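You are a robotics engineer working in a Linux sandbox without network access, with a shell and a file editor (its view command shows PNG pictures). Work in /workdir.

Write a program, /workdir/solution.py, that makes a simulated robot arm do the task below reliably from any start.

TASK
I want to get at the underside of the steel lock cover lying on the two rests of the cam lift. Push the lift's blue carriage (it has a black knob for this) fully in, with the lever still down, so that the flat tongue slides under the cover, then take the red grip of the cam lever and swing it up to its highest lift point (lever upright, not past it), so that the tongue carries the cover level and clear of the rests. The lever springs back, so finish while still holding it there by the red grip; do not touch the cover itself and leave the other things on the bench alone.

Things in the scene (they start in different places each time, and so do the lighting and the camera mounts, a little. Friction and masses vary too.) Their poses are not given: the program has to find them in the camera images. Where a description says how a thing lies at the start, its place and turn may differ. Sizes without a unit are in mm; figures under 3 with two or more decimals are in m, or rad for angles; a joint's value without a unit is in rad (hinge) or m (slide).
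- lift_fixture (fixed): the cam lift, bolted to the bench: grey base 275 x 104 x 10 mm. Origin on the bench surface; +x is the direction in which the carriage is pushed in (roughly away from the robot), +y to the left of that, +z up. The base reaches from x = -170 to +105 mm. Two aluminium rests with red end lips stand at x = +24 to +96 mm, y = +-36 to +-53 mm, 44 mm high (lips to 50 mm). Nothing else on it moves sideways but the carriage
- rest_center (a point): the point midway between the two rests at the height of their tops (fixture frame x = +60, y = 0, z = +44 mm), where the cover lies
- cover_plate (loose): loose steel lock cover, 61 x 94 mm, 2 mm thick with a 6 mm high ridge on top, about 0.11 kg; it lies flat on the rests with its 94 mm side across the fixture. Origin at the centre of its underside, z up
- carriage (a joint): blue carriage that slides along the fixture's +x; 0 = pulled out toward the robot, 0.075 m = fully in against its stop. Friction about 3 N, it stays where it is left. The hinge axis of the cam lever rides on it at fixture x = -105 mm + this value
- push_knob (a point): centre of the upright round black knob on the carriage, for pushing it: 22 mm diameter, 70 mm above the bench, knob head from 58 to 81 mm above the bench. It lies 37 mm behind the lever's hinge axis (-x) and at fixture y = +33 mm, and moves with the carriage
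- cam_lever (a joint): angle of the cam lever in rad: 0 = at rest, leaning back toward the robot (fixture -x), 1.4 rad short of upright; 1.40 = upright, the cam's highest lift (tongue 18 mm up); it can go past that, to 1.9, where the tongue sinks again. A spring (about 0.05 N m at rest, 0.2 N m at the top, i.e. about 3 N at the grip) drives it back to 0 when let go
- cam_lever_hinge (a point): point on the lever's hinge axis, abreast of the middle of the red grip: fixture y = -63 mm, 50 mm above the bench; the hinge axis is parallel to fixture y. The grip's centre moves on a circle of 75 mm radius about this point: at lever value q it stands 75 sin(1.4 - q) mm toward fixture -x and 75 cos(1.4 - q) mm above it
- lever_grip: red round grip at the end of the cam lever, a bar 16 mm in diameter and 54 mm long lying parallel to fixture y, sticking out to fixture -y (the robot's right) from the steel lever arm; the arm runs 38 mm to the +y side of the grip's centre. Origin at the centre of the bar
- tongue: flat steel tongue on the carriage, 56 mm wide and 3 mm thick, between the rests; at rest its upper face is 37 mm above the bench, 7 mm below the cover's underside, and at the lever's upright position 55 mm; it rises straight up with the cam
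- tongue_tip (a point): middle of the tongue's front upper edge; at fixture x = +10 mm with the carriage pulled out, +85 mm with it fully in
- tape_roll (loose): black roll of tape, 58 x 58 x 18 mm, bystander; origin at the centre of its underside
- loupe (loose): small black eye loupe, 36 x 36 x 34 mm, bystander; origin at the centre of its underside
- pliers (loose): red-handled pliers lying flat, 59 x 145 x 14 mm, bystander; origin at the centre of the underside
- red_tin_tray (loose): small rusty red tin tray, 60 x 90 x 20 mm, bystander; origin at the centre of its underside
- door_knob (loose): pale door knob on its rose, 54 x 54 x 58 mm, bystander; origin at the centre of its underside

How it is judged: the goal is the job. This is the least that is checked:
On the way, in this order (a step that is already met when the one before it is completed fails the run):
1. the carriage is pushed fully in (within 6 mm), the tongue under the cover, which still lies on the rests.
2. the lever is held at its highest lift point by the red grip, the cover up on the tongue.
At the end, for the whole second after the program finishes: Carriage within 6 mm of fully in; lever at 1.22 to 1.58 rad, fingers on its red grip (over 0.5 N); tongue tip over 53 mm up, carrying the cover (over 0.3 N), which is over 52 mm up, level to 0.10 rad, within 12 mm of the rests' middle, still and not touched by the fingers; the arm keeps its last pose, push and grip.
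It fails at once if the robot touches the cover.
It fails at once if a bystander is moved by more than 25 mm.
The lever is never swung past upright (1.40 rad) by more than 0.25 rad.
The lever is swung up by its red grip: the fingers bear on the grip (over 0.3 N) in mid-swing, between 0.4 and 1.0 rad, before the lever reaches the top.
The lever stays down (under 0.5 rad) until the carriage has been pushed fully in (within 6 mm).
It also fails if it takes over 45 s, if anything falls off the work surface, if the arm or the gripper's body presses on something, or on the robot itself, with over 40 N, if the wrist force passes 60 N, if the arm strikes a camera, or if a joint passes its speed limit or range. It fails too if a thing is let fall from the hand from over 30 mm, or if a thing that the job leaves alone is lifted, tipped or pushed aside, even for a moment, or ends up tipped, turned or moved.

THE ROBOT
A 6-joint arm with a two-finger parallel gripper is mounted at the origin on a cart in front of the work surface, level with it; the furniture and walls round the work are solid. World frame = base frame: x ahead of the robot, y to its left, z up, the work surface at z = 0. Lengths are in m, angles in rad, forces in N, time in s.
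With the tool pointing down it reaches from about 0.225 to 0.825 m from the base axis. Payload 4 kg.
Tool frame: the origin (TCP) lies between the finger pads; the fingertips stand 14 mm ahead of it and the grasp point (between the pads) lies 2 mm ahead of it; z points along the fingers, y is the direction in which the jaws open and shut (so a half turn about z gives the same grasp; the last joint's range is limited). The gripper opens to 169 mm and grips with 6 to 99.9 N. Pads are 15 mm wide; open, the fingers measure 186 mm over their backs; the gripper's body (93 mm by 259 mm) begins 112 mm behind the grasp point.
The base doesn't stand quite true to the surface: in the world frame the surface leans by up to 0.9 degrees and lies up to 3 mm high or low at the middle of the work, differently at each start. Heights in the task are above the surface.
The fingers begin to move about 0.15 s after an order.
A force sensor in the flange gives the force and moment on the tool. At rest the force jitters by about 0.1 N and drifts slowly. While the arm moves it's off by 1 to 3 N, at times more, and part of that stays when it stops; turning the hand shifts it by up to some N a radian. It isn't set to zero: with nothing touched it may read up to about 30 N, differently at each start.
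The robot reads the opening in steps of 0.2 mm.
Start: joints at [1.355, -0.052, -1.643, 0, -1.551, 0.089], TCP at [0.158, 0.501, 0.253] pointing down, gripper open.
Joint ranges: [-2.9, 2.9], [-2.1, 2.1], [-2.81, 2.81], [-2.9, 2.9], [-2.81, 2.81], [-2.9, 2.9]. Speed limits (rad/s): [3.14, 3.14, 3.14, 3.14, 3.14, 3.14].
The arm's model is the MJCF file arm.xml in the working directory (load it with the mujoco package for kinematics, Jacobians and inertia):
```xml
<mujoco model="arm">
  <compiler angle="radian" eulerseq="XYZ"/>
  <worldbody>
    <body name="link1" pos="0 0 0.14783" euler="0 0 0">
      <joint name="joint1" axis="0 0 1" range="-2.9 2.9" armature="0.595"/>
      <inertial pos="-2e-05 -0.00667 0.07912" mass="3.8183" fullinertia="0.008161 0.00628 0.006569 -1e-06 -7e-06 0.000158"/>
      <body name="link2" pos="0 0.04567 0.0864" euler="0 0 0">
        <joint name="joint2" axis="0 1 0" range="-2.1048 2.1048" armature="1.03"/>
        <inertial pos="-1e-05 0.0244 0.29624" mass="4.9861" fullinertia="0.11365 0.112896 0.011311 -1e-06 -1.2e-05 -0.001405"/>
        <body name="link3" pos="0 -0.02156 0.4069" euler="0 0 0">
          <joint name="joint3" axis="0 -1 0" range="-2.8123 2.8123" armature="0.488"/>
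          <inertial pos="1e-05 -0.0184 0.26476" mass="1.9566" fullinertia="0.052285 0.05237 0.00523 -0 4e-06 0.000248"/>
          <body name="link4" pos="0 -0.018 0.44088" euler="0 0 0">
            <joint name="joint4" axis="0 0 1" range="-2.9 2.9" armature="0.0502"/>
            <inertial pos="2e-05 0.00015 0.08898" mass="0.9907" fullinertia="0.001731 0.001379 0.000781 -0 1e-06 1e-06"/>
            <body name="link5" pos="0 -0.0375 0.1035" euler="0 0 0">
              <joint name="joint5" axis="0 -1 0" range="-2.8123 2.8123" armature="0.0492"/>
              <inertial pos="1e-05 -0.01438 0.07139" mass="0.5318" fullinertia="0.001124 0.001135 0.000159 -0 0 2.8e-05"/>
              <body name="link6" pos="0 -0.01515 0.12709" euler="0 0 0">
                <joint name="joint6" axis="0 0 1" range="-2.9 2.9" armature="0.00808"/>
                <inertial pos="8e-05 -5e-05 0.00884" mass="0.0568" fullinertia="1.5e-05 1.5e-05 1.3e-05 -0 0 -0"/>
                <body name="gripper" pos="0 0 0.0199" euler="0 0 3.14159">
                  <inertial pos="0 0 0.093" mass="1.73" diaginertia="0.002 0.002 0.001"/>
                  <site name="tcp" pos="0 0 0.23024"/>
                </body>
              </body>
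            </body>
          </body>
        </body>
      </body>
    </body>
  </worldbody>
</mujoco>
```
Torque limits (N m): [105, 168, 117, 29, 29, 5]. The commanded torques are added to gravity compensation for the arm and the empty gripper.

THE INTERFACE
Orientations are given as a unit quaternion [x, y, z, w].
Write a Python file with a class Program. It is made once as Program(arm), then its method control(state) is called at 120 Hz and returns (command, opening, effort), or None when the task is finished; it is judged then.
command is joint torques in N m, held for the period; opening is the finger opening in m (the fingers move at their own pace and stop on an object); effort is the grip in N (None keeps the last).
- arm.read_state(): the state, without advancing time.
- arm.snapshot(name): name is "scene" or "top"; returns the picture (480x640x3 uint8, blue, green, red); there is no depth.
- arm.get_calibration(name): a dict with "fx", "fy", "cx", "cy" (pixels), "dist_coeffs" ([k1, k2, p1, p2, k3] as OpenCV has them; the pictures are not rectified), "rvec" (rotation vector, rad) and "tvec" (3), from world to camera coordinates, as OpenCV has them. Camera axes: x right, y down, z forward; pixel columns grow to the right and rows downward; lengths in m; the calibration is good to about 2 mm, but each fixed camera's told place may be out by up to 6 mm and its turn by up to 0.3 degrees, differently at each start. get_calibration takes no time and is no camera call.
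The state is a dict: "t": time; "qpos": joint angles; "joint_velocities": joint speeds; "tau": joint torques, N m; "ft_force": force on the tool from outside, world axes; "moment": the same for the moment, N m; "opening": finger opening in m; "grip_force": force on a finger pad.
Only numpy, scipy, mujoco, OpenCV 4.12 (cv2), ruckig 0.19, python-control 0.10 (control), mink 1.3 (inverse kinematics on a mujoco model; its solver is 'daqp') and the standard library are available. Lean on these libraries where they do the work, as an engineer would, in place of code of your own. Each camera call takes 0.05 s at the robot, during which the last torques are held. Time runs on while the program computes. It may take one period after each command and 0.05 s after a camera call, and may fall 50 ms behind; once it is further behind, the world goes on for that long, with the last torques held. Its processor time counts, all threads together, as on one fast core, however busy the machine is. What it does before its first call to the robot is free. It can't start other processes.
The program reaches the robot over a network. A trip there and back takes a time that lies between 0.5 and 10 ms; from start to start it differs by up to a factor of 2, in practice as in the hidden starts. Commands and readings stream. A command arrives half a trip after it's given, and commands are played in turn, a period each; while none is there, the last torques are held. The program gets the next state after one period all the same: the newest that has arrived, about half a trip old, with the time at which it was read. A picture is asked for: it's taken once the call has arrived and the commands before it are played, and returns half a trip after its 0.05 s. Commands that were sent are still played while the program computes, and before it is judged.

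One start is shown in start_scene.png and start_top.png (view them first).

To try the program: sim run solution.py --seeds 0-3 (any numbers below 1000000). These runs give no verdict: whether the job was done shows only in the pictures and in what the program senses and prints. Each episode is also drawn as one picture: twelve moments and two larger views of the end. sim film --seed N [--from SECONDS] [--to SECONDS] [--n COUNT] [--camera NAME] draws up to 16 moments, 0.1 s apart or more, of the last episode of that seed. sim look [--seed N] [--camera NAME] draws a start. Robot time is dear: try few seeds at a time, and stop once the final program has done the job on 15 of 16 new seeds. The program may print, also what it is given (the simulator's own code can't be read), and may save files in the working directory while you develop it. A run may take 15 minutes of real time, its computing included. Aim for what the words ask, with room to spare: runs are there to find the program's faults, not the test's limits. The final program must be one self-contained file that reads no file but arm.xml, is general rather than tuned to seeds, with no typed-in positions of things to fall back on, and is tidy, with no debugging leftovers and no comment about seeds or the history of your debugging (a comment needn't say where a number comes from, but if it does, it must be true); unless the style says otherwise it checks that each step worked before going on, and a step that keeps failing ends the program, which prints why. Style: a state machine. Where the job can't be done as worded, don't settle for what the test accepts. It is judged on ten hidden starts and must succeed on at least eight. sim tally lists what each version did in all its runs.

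View /workdir/start_scene.png

View /workdir/start_top.png

```bash
cd /workdir; ls -la; cat arm.xml; sim --help; sim run --help; sim look --help; sim film --help; nproc
```

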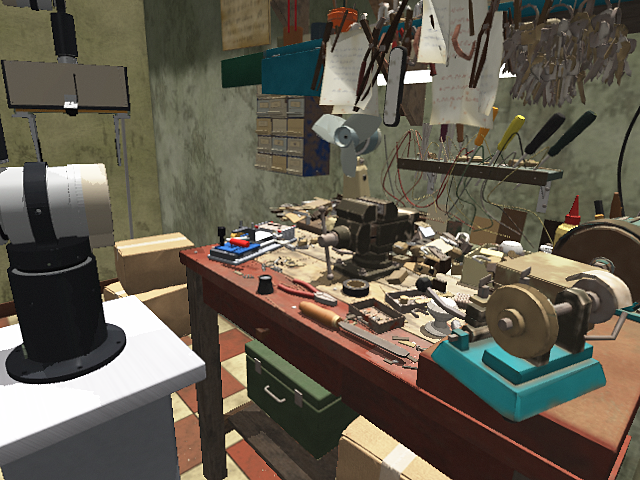

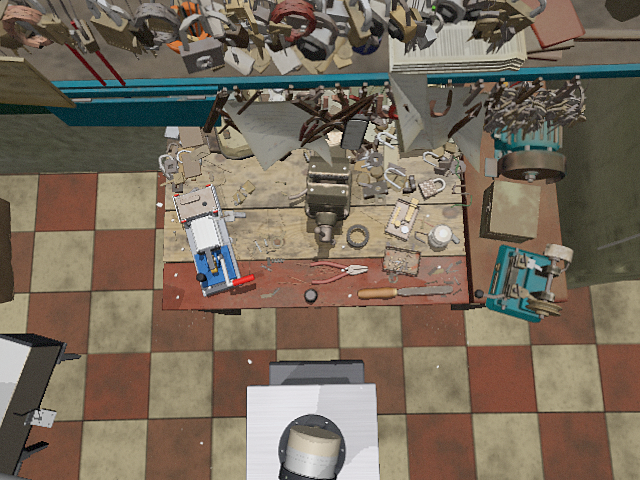

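```text
total 1084
drwxr-xr-x  3 agent agent   4096 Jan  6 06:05 .
drwxr-xr-x 23 root  root    4096 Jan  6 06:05 ..
-rw-r--r--  1 agent agent   2086 Jan  1  1970 arm.xml
drwxr-xr-x  2 agent agent   4096 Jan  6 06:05 pics
-rw-r--r--  1 agent agent 514464 Jan  1  1970 start_scene.png
-rw-r--r--  1 agent agent 576083 Jan  1  1970 start_top.png
<mujoco model="arm">
  <compiler angle="radian" eulerseq="XYZ"/>
  <worldbody>
    <body name="link1" pos="0 0 0.14783" euler="0 0 0">
      <joint name="joint1" axis="0 0 1" range="-2.9 2.9" armature="0.595"/>
      <inertial pos="-2e-05 -0.00667 0.07912" mass="3.8183" fullinertia="0.008161 0.00628 0.006569 -1e-06 -7e-06 0.000158"/>
      <body name="link2" pos="0 0.04567 0.0864" euler="0 0 0">
        <joint name="joint2" axis="0 1 0" range="-2.1048 2.1048" armature="1.03"/>
        <inertial pos="-1e-05 0.0244 0.29624" mass="4.9861" fullinertia="0.11365 0.112896 0.011311 -1e-06 -1.2e-05 -0.001405"/>
        <body name="link3" pos="0 -0.02156 0.4069" euler="0 0 0">
          <joint name="joint3" axis="0 -1 0" range="-2.8123 2.8123" armature="0.488"/>
          <inertial pos="1e-05 -0.0184 0.26476" mass="1.9566" fullinertia="0.052285 0.05237 0.00523 -0 4e-06 0.000248"/>
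          <body name="link4" pos="0 -0.018 0.44088" euler="0 0 0">
            <joint name="joint4" axis="0 0 1" range="-2.9 2.9" armature="0.0502"/>
            <inertial pos="2e-05 0.00015 0.08898" mass="0.9907" fullinertia="0.001731 0.001379 0.000781 -0 1e-06 1e-06"/>
            <body name="link5" pos="0 -0.0375 0.1035" euler="0 0 0">
              <joint name="joint5" axis="0 -1 0" range="-2.8123 2.8123" armature="0.0492"/>
              <inertial pos="1e-05 -0.01438 0.07139" mass="0.5318" fullinertia="0.001124 0.001135 0.000159 -0 0 2.8e-05"/>
              <body name="link6" pos="0 -0.01515 0.12709" euler="0 0 0">
                <joint name="joint6" axis="0 0 1" range="-2.9 2.9" armature="0.00808"/>
                <inertial pos="8e-05 -5e-05 0.00884" mass="0.0568" fullinertia="1.5e-05 1.5e-05 1.3e-05 -0 0 -0"/>
                <body name="gripper" pos="0 0 0.0199" euler="0 0 3.14159">
                  <inertial pos="0 0 0.093" mass="1.73" diaginertia="0.002 0.002 0.001"/>
                  <site name="tcp" pos="0 0 0.23024"/>
                </body>
              </body>
            </body>
          </body>
        </body>
      </body>
    </body>
  </worldbody>
</mujoco>usage: sim [-h] {run,look,film,tally} ...

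positional arguments:
  {run,look,film,tally}

options:
  -h, --help            show this help message and exit
usage: sim run [-h] [--seeds SEEDS] [--film] program

positional arguments:
  program

options:
  -h, --help     show this help message and exit
  --seeds SEEDS
  --film
usage: sim look [-h] [--seed SEED] [--camera CAMERA]

options:
  -h, --help       show this help message and exit
  --seed SEED
  --camera CAMERA
usage: sim film [-h] [--seed SEED] [--from START] [--to STOP] [--n N]
                [--camera CAMERA]

options:
  -h, --help       show this help message and exit
  --seed SEED
  --from START
  --to STOP
  --n N
  --camera CAMERA
4
```

```bash
cd /workdir; for s in 0 1 2 3; do sim look --seed $s; done; ls pics; sim tally
```

```text
picture: /workdir/pics/look_1.png
picture: /workdir/pics/look_2.png
picture: /workdir/pics/look_3.png
picture: /workdir/pics/look_4.png
look_1.png
look_2.png
look_3.png
look_4.png
no runs yet
```

View /workdir/pics/look_1.png

```bash
cd /workdir; python -c "
import cv2
for i in range(1,5): print(cv2.imread(f'pics/look_{i}.png').shape)
a=cv2.imread('start_top.png')[170:310,150:290];b=cv2.imread('start_scene.png')[180:320,180:320]
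cv2.imwrite('z.png',cv2.resize(cv2.hconcat([a,b]),None,fx=6,fy=6,interpolation=cv2.INTER_CUBIC))"
```

View /workdir/z.png

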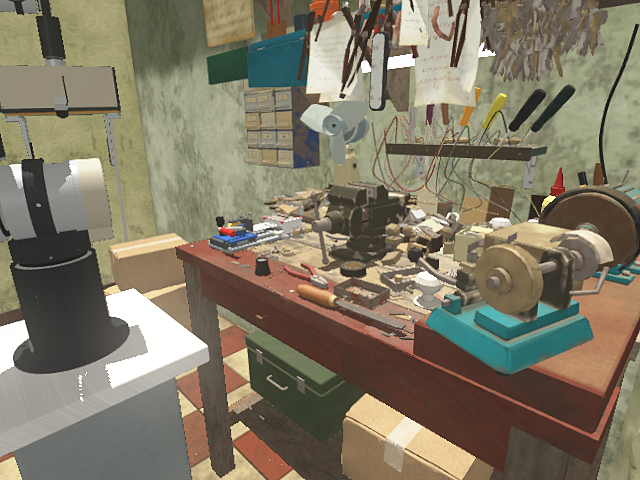

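```text
(480, 640, 3)
(480, 640, 3)
(480, 640, 3)
(480, 640, 3)
```

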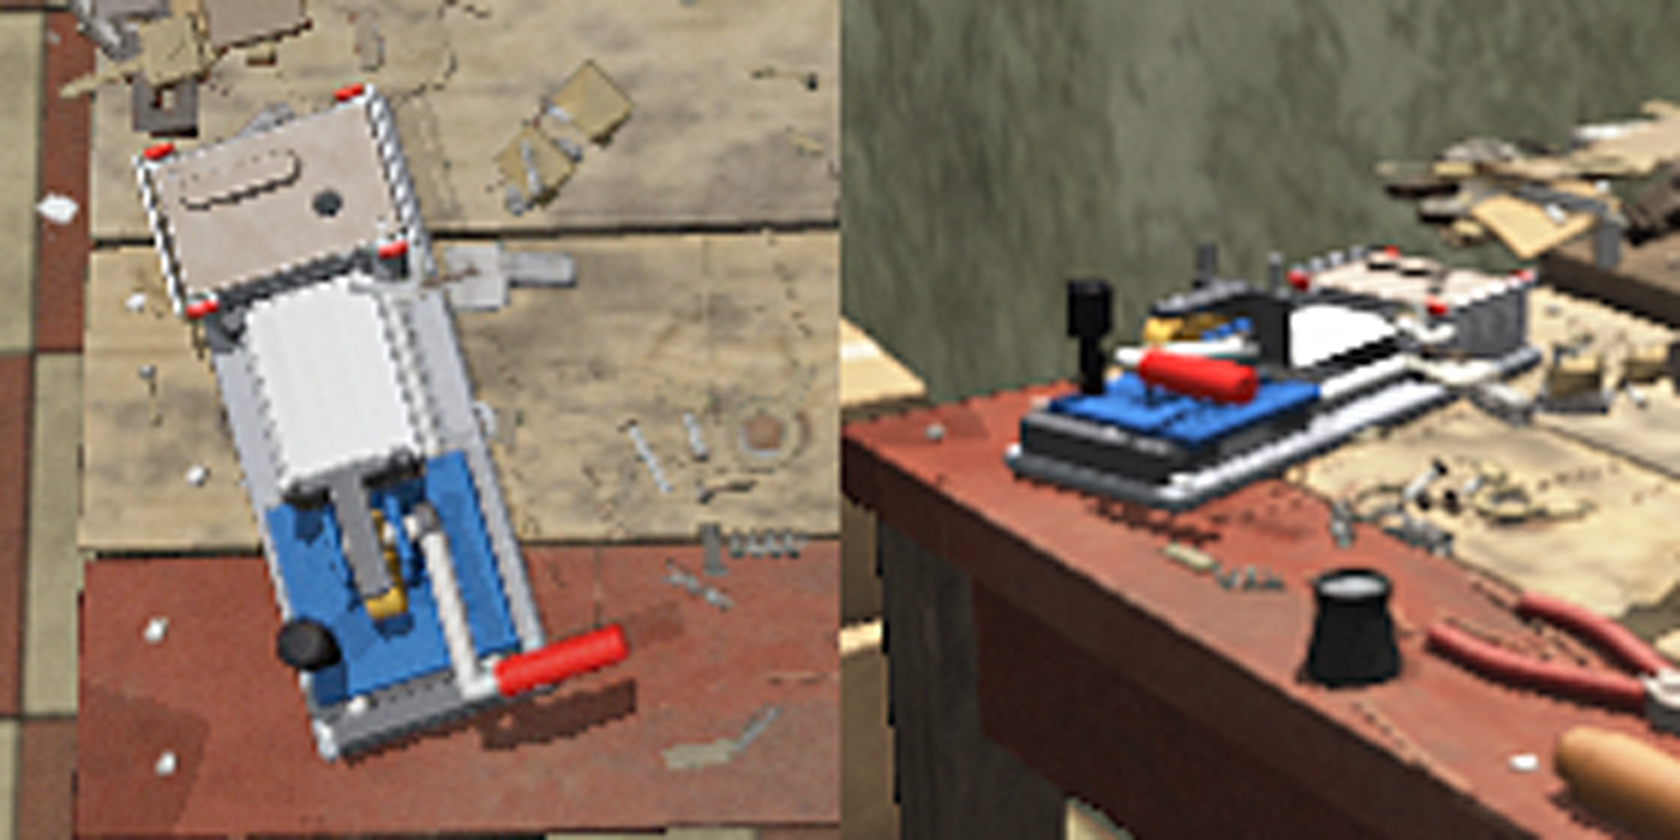

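```bash
cd /workdir; mkdir -p data; cat > capture.py <<'E'
import numpy as np, pickle, os
class Program:
    def __init__(s, arm):
        s.arm=arm
    def control(s, st):
        d={n:(s.arm.snapshot(n), s.arm.get_calibration(n)) for n in ('top','scene')}
        k=len(os.listdir('data'))
        import hashlib
        pickle.dump(d,open('data/%s.pkl'%hashlib.md5(d['top'][0].tobytes()).hexdigest()[:6],'wb'))
        print(st); print(d['top'][1]); print(d['scene'][1])
        return None
E
time sim run capture.py --seeds 0-7; ls -lt data pics
```

```text
seed 0: ran (1.52 s, 0.12 s of it while the program computed)
  peaks (forces smoothed over 0.04 s; joint_speed as a share of its limit): {'wrist_N': 0.95, 'joint_speed': 0.01}
  printed:
    {'t': 0.0, 'qpos': array([ 1.35453124, -0.04997581, -1.64537487,  0.00352544, -1.5492044 ,
            0.08866902]), 'joint_velocities': array([ 0.00165058, -0.00095423, -0.00332979, -0.00138211, -0.0027443 ,
           -0.00010657]), 'tau': array([-2.24721105e-02, -2.07738880e+01,  2.21370658e+01, -1.34355594e+00,
           -4.91533388e-02,  3.69669358e-03]), 'ft_force': array([  4.73713574,   8.55256225, -14.29031522]), 'moment': array([ 0.21657004, -0.27934369, -0.09447345]), 'grip_force': 0.0, 'opening': 0.169084}
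    {'fx': 531.7129051489609, 'fy': 531.7129051489609, 'cx': 314.8570014597095, 'cy': 230.68978145883167, 'dist_coeffs': array([0.03301973, 0.        , 0.        , 0.        , 0.        ]), 'rvec': array([ 2.12373298, -2.11942198,  0.19038808]), 'tvec': array([-0.01500598,  0.52648885,  1.29166112])}
    {'fx': 390.6593102158059, 'fy': 390.6593102158059, 'cx': 315.972402928961, 'cy': 238.9934791776493, 'dist_coeffs': array([-0.03094066,  0.        ,  0.        ,  0.        ,  0.        ]), 'rvec': array([ 1.73866154, -0.73120285,  0.49628759]), 'tvec': array([-0.38586761,  0.17311449,  0.61711418])}
seed 1: ran (1.5 s, 0.1 s of it while the program computed)
  peaks (forces smoothed over 0.04 s; joint_speed as a share of its limit): {'wrist_N': 0.94, 'joint_speed': 0.01}
  printed:
    {'t': 0.0, 'qpos': array([ 1.35621644, -0.04997934, -1.64536158,  0.00342958, -1.55064619,
            0.08731228]), 'joint_velocities': array([-0.00061903,  0.00064585, -0.00284342, -0.00014372,  0.00356952,
            0.00275256]), 'tau': array([-2.97279459e-01, -2.04487849e+01,  2.21598241e+01, -1.34729408e+00,
            4.64056879e-03,  8.59652637e-03]), 'ft_force': array([ 1.1210556 , -8.54712722, -3.695574  ]), 'moment': array([-0.08689364,  0.03431163, -0.09169863]), 'grip_force': 0.0, 'opening': 0.169084}
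    {'fx': 531.7129051489609, 'fy': 531.7129051489609, 'cx': 314.8570014597095, 'cy': 230.68978145883167, 'dist_coeffs': array([0.03301973, 0.        , 0.        , 0.        , 0.        ]), 'rvec': array([ 2.12694267, -2.1670291 ,  0.1663202 ]), 'tvec': array([-0.02140225,  0.49468182,  1.30275814])}
    {'fx': 390.6593102158059, 'fy': 390.6593102158059, 'cx': 315.972402928961, 'cy': 238.9934791776493, 'dist_coeffs': array([-0.03094066,  0.        ,  0.        ,  0.        ,  0.        ]), 'rvec': array([ 1.76554252, -0.72379147,  0.51489726]), 'tvec': array([-0.39447708,  0.17320433,  0.5926052 ])}
seed 2: ran (1.49 s, 0.09 s of it while the program computed)
  peaks (forces smoothed over 0.04 s; joint_speed as a share of its limit): {'wrist_N': 0.95, 'joint_speed': 0.01}
  printed:
    {'t': 0.0, 'qpos': array([ 1.35414649, -0.0499394 , -1.64537936,  0.00354388, -1.54920129,
            0.08863428]), 'joint_velocities': array([-0.00102804, -0.00140294,  0.0020396 ,  0.0011673 ,  0.00197914,
           -0.00252156]), 'tau': array([ 3.30595687e-02, -2.09468262e+01,  2.21306676e+01, -1.34231560e+00,
           -5.97931817e-02, -6.64189737e-03]), 'ft_force': array([ -0.35912037,  -2.93327956, -12.36834175]), 'moment': array([ 0.09800129,  0.17288726, -0.04260171]), 'grip_force': 0.0, 'opening': 0.169084}
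    {'fx': 531.7129051489609, 'fy': 531.7129051489609, 'cx': 314.8570014597095, 'cy': 230.68978145883167, 'dist_coeffs': array([0.03301973, 0.        , 0.        , 0.        , 0.        ]), 'rvec': array([ 2.08556934, -2.1505597 ,  0.17770755]), 'tvec': array([-0.01038905,  0.51080777,  1.31609953])}
    {'fx': 390.6593102158059, 'fy': 390.6593102158059, 'cx': 315.972402928961, 'cy': 238.9934791776493, 'dist_coeffs': array([-0.03094066,  0.        ,  0.        ,  0.        ,  0.        ]), 'rvec': array([ 1.7607172 , -0.71074584,  0.52475454]), 'tvec': array([-0.39311584,  0.15508504,  0.62046356])}
seed 3: ran (1.55 s, 0.15 s of it while the program computed)
  peaks (forces smoothed over 0.04 s; joint_speed as a share of its limit): {'wrist_N': 1.01, 'joint_speed': 0.01}
  printed:
    {'t': 0.0, 'qpos': array([ 1.3533253 , -0.04996779, -1.64537533,  0.00361091, -1.54919892,
            0.08890498]), 'joint_velocities': array([-0.00156912,  0.00170672,  0.00031534,  0.00182   , -0.0006575 ,
           -0.00174936]), 'tau': array([ 2.94438929e-01, -2.07983040e+01,  2.21309724e+01, -1.30424826e+00,
           -4.11621986e-02, -1.32454618e-03]), 'ft_force': array([4.15655928, 0.25176916, 0.91257551]), 'moment': array([ 0.00291691, -0.05587815, -0.02348248]), 'grip_force': 0.0, 'opening': 0.169084}
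    {'fx': 531.7129051489609, 'fy': 531.7129051489609, 'cx': 314.8570014597095, 'cy': 230.68978145883167, 'dist_coeffs': array([0.03301973, 0.        , 0.        , 0.        , 0.        ]), 'rvec': array([ 2.10799176, -2.13576435,  0.18583415]), 'tvec': array([-0.01958823,  0.50656742,  1.30682436])}
    {'fx': 390.6593102158059, 'fy': 390.6593102158059, 'cx': 315.972402928961, 'cy': 238.9934791776493, 'dist_coeffs': array([-0.03094066,  0.        ,  0.        ,  0.        ,  0.        ]), 'rvec': array([ 1.76810955, -0.65846013,  0.54191398]), 'tvec': array([-0.38406335,  0.15054184,  0.61127854])}
seed 4: ran (1.46 s, 0.06 s of it while the program computed)
  peaks (forces smoothed over 0.04 s; joint_speed as a share of its limit): {'wrist_N': 0.97, 'joint_speed': 0.01}
  printed:
    {'t': 0.0, 'qpos': array([ 1.35598711, -0.04998265, -1.64535649,  0.00346717, -1.5510599 ,
            0.08769176]), 'joint_velocities': array([-0.00034941,  0.00084377, -0.00097948, -0.00147971, -0.00152342,
            0.00067026]), 'tau': array([-1.78156723e-01, -2.04299295e+01,  2.21527787e+01, -1.34058692e+00,
           -1.02762379e-02, -5.02965508e-03]), 'ft_force': array([-10.64921919,  -1.13491309,  -3.08084155]), 'moment': array([ 0.00084334,  0.33226564, -0.11135393]), 'grip_force': 0.0, 'opening': 0.169084}
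    {'fx': 531.7129051489609, 'fy': 531.7129051489609, 'cx': 314.8570014597095, 'cy': 230.68978145883167, 'dist_coeffs': array([0.03301973, 0.        , 0.        , 0.        , 0.        ]), 'rvec': array([ 2.09776373, -2.16580215,  0.20040374]), 'tvec': array([-0.01869762,  0.53087091,  1.28666894])}
    {'fx': 390.6593102158059, 'fy': 390.6593102158059, 'cx': 315.972402928961, 'cy': 238.9934791776493, 'dist_coeffs': array([-0.03094066,  0.        ,  0.        ,  0.        ,  0.        ]), 'rvec': array([ 1.79929134, -0.73258557,  0.51879838]), 'tvec': array([-0.39300915,  0.17207439,  0.60373543])}
seed 5: ran (1.4 s)
  peaks (forces smoothed over 0.04 s; joint_speed as a share of its limit): {'wrist_N': 0.98, 'joint_speed': 0.01}
  printed:
    {'t': 0.0, 'qpos': array([ 1.35463267, -0.04994679, -1.64536545,  0.00352009, -1.54919711,
            0.08867713]), 'joint_velocities': array([ 0.00090063,  0.0035307 , -0.00164746, -0.00294452,  0.00099507,
           -0.00015848]), 'tau': array([-3.37441875e-02, -2.10089580e+01,  2.20842855e+01, -1.33879902e+00,
           -7.81432862e-02,  4.28736556e-03]), 'ft_force': array([ 1.72739019, -9.97594131, -2.03366261]), 'moment': array([-0.59578766, -0.18871196,  0.40983614]), 'grip_force': 0.0, 'opening': 0.169084}
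    {'fx': 531.7129051489609, 'fy': 531.7129051489609, 'cx': 314.8570014597095, 'cy': 230.68978145883167, 'dist_coeffs': array([0.03301973, 0.        , 0.        , 0.        , 0.        ]), 'rvec': array([ 2.09368746, -2.13769505,  0.19298377]), 'tvec': array([-0.01909424,  0.51671188,  1.31063579])}
    {'fx': 390.6593102158059, 'fy': 390.6593102158059, 'cx': 315.972402928961, 'cy': 238.9934791776493, 'dist_coeffs': array([-0.03094066,  0.        ,  0.        ,  0.        ,  0.        ]), 'rvec': array([ 1.715704  , -0.72716131,  0.52783368]), 'tvec': array([-0.38590762,  0.1864648 ,  0.58083266])}
seed 6: ran (1.4 s)
  peaks (forces smoothed over 0.04 s; joint_speed as a share of its limit): {'wrist_N': 1.21, 'joint_speed': 0.01}
  printed:
    {'t': 0.0, 'qpos': array([ 1.35634306, -0.04998039, -1.64536687,  0.00347199, -1.54921298,
            0.08755814]), 'joint_velocities': array([-0.00176877,  0.00289638,  0.00019755, -0.00174712, -0.00106277,
            0.00091691]), 'tau': array([-2.62738672e-01, -2.05767362e+01,  2.21524516e+01, -1.33669945e+00,
           -5.88253841e-03,  4.11995542e-03]), 'ft_force': array([-4.23641447, 11.55658408,  1.24080362]), 'moment': array([0.30565136, 0.09325924, 0.11175001]), 'grip_force': 0.0, 'opening': 0.169084}
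    {'fx': 531.7129051489609, 'fy': 531.7129051489609, 'cx': 314.8570014597095, 'cy': 230.68978145883167, 'dist_coeffs': array([0.03301973, 0.        , 0.        , 0.        , 0.        ]), 'rvec': array([ 2.15677249, -2.10716028,  0.17176756]), 'tvec': array([-0.0472103 ,  0.50388806,  1.32657291])}
    {'fx': 390.6593102158059, 'fy': 390.6593102158059, 'cx': 315.972402928961, 'cy': 238.9934791776493, 'dist_coeffs': array([-0.03094066,  0.        ,  0.        ,  0.        ,  0.        ]), 'rvec': array([ 1.76101575, -0.73846848,  0.50105593]), 'tvec': array([-0.38504141,  0.20104992,  0.59392244])}
seed 7: ran (1.4 s)
  peaks (forces smoothed over 0.04 s; joint_speed as a share of its limit): {'wrist_N': 0.99, 'joint_speed': 0.01}
  printed:
    {'t': 0.0, 'qpos': array([ 1.35332593, -0.04995702, -1.64536524,  0.0035714 , -1.54919746,
            0.08865657]), 'joint_velocities': array([-0.0013003 ,  0.00019119,  0.0001305 ,  0.00028218,  0.00271315,
           -0.00200786]), 'tau': array([ 1.18162287e-01, -2.09738535e+01,  2.20803900e+01, -1.31860075e+00,
           -7.81667553e-02, -1.28036326e-02]), 'ft_force': array([ 2.46334345, -8.08350336,  0.8294138 ]), 'moment': array([-0.16745975, -0.05497067,  0.00542714]), 'grip_force': 0.0, 'opening': 0.169084}
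    {'fx': 531.7129051489609, 'fy': 531.7129051489609, 'cx': 314.8570014597095, 'cy': 230.68978145883167, 'dist_coeffs': array([0.03301973, 0.        , 0.        , 0.        , 0.        ]), 'rvec': array([ 2.12010032, -2.15124077,  0.20317076]), 'tvec': array([-0.04209823,  0.50441545,  1.28679369])}
    {'fx': 390.6593102158059, 'fy': 390.6593102158059, 'cx': 315.972402928961, 'cy': 238.9934791776493, 'dist_coeffs': array([-0.03094066,  0.        ,  0.        ,  0.        ,  0.        ]), 'rvec': array([ 1.70282209, -0.73252349,  0.54398317]), 'tvec': array([-0.3929006 ,  0.17924395,  0.60162488])}
8 run
data:
total 14432
-rw-r--r-- 1 agent agent 1843970 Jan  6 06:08 b2e475.pkl
-rw-r--r-- 1 agent agent 1843970 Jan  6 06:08 488b38.pkl
-rw-r--r-- 1 agent agent 1843970 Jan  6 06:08 a07354.pkl
-rw-r--r-- 1 agent agent 1843970 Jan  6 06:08 126e32.pkl
-rw-r--r-- 1 agent agent 1843970 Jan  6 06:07 1c0a12.pkl
-rw-r--r-- 1 agent agent 1843970 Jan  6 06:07 81a388.pkl
-rw-r--r-- 1 agent agent 1843970 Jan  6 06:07 613f32.pkl
-rw-r--r-- 1 agent agent 1843970 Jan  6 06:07 6a74e8.pkl

pics:
total 2028
-rw-r--r-- 1 agent agent 516359 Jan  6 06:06 look_4.png
-rw-r--r-- 1 agent agent 522629 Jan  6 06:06 look_3.png
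-rw-r--r-- 1 agent agent 521484 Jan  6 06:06 look_2.png
-rw-r--r-- 1 agent agent 506300 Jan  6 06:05 look_1.png

real	1m27.704s
user	0m0.048s
sys	0m0.016s
```

```bash
cd /workdir; cat > v.py <<'E'
import pickle,glob,os,cv2,numpy as np
fs=sorted(glob.glob('data/*.pkl'),key=os.path.getmtime)
T=[];S=[]
for f in fs:
    d=pickle.load(open(f,'rb'))
    T.append(cv2.resize(d['top'][0][150:330,130:310],None,fx=2.6,fy=2.6,interpolation=cv2.INTER_CUBIC))
    S.append(cv2.resize(d['scene'][0][190:300,180:330],None,fx=3.1,fy=3.1,interpolation=cv2.INTER_CUBIC))
    for n in d:
        c=d[n][1];R=cv2.Rodrigues(c['rvec'])[0];print(n,-R.T@c['tvec'])
cv2.imwrite('t.png',cv2.vconcat([cv2.hconcat(T[:4]),cv2.hconcat(T[4:8])]))
cv2.imwrite('s.png',cv2.vconcat([cv2.hconcat(S[:4]),cv2.hconcat(S[4:8])]))
E
python v.py
```

View /workdir/t.png

View /workdir/s.png

```text
top [ 0.26179383 -0.04366645  1.38661737]
scene [-0.09669901 -0.66845605  0.32769234]
top [ 0.29607954 -0.02058663  1.36171217]
scene [-0.07083281 -0.64604329  0.33823603]
top [ 0.26015822 -0.03561386  1.3768927 ]
scene [-0.09122511 -0.65476405  0.32678887]
top [ 0.27976189 -0.02242074  1.3663948 ]
scene [-0.09107287 -0.66744096  0.32545452]
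top [ 0.25618032 -0.04116772  1.38484613]
scene [-0.08416688 -0.64122598  0.32063306]
top [ 0.29333727 -0.01990419  1.36060558]
scene [-0.07661678 -0.6415682   0.36205301]
top [ 0.27842573 -0.0456605   1.39151784]
scene [-0.06960051 -0.63776228  0.36032883]
top [ 0.2709733  -0.02929271  1.3556403 ]
scene [-0.10733968 -0.66193318  0.31428399]
```

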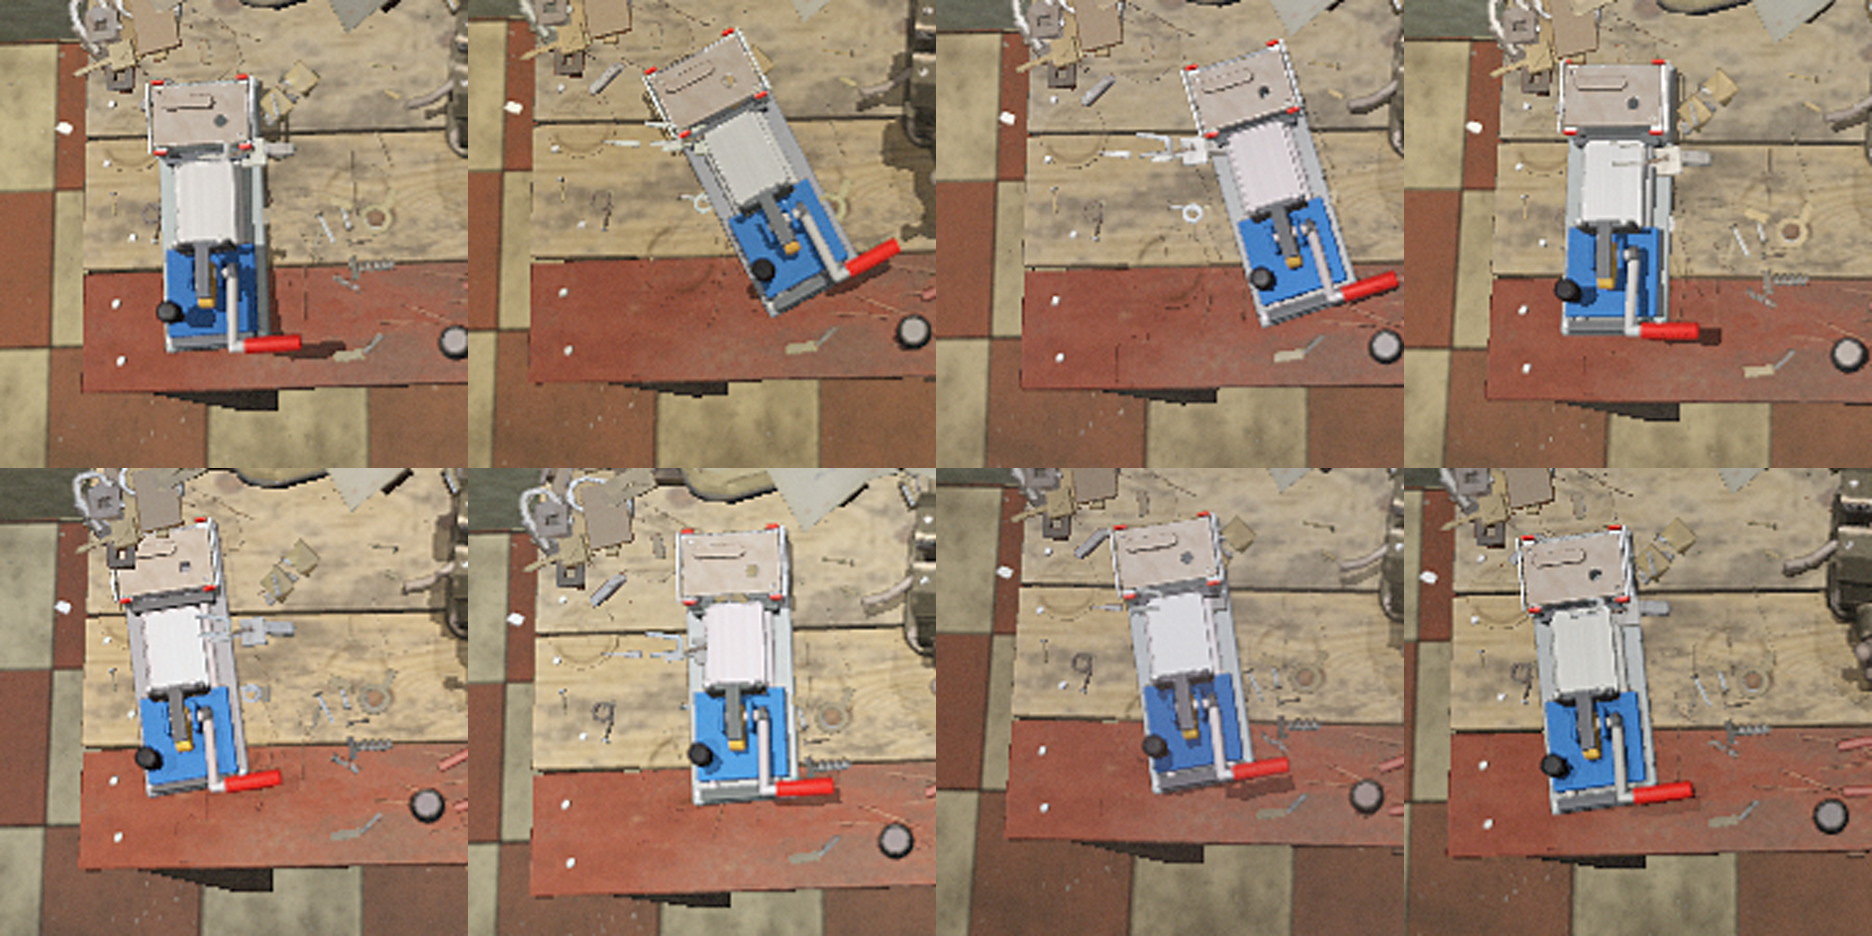

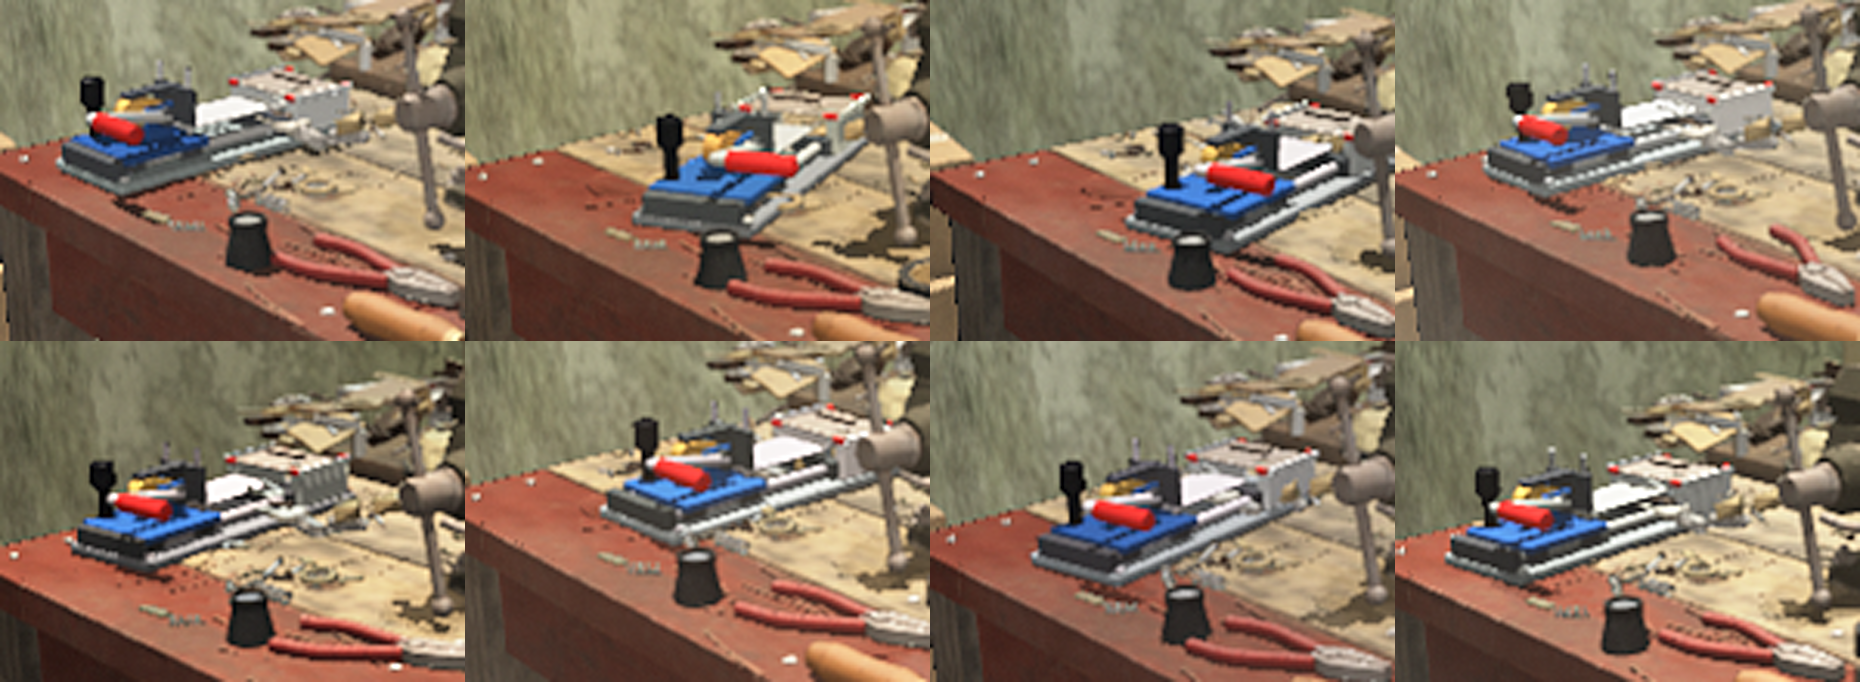

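```bash
cd /workdir; cat > v2.py <<'E'
import pickle,glob,os,cv2,numpy as np
fs=sorted(glob.glob('data/*.pkl'),key=os.path.getmtime)
T=[]
for f in fs:
    d=pickle.load(open(f,'rb'))
    im=d['top'][0].astype(float)[150:330,130:310]
    b,g,r=im[...,0],im[...,1],im[...,2]
    red=(r-np.maximum(g,b))/(r+20); blue=(b-r)/(b+20)
    o=np.dstack([np.clip(blue,0,1)*255,(red>.55)*255,np.clip(red,0,1)*255]).astype(np.uint8)
    T.append(cv2.resize(o,None,fx=2.6,fy=2.6,interpolation=cv2.INTER_NEAREST))
cv2.imwrite('t.png',cv2.vconcat([cv2.hconcat(T[:4]),cv2.hconcat(T[4:8])]))
d=pickle.load(open(fs[0],'rb'))
a=cv2.resize(d['scene'][0][0:240,0:400],None,fx=4,fy=4,interpolation=cv2.INTER_CUBIC)
b=cv2.resize(d['top'][0][60:260,0:400],None,fx=4,fy=4,interpolation=cv2.INTER_CUBIC)
cv2.imwrite('s.png',cv2.vconcat([a,b]))
E
python v2.py
```

View /workdir/t.png

View /workdir/s.png

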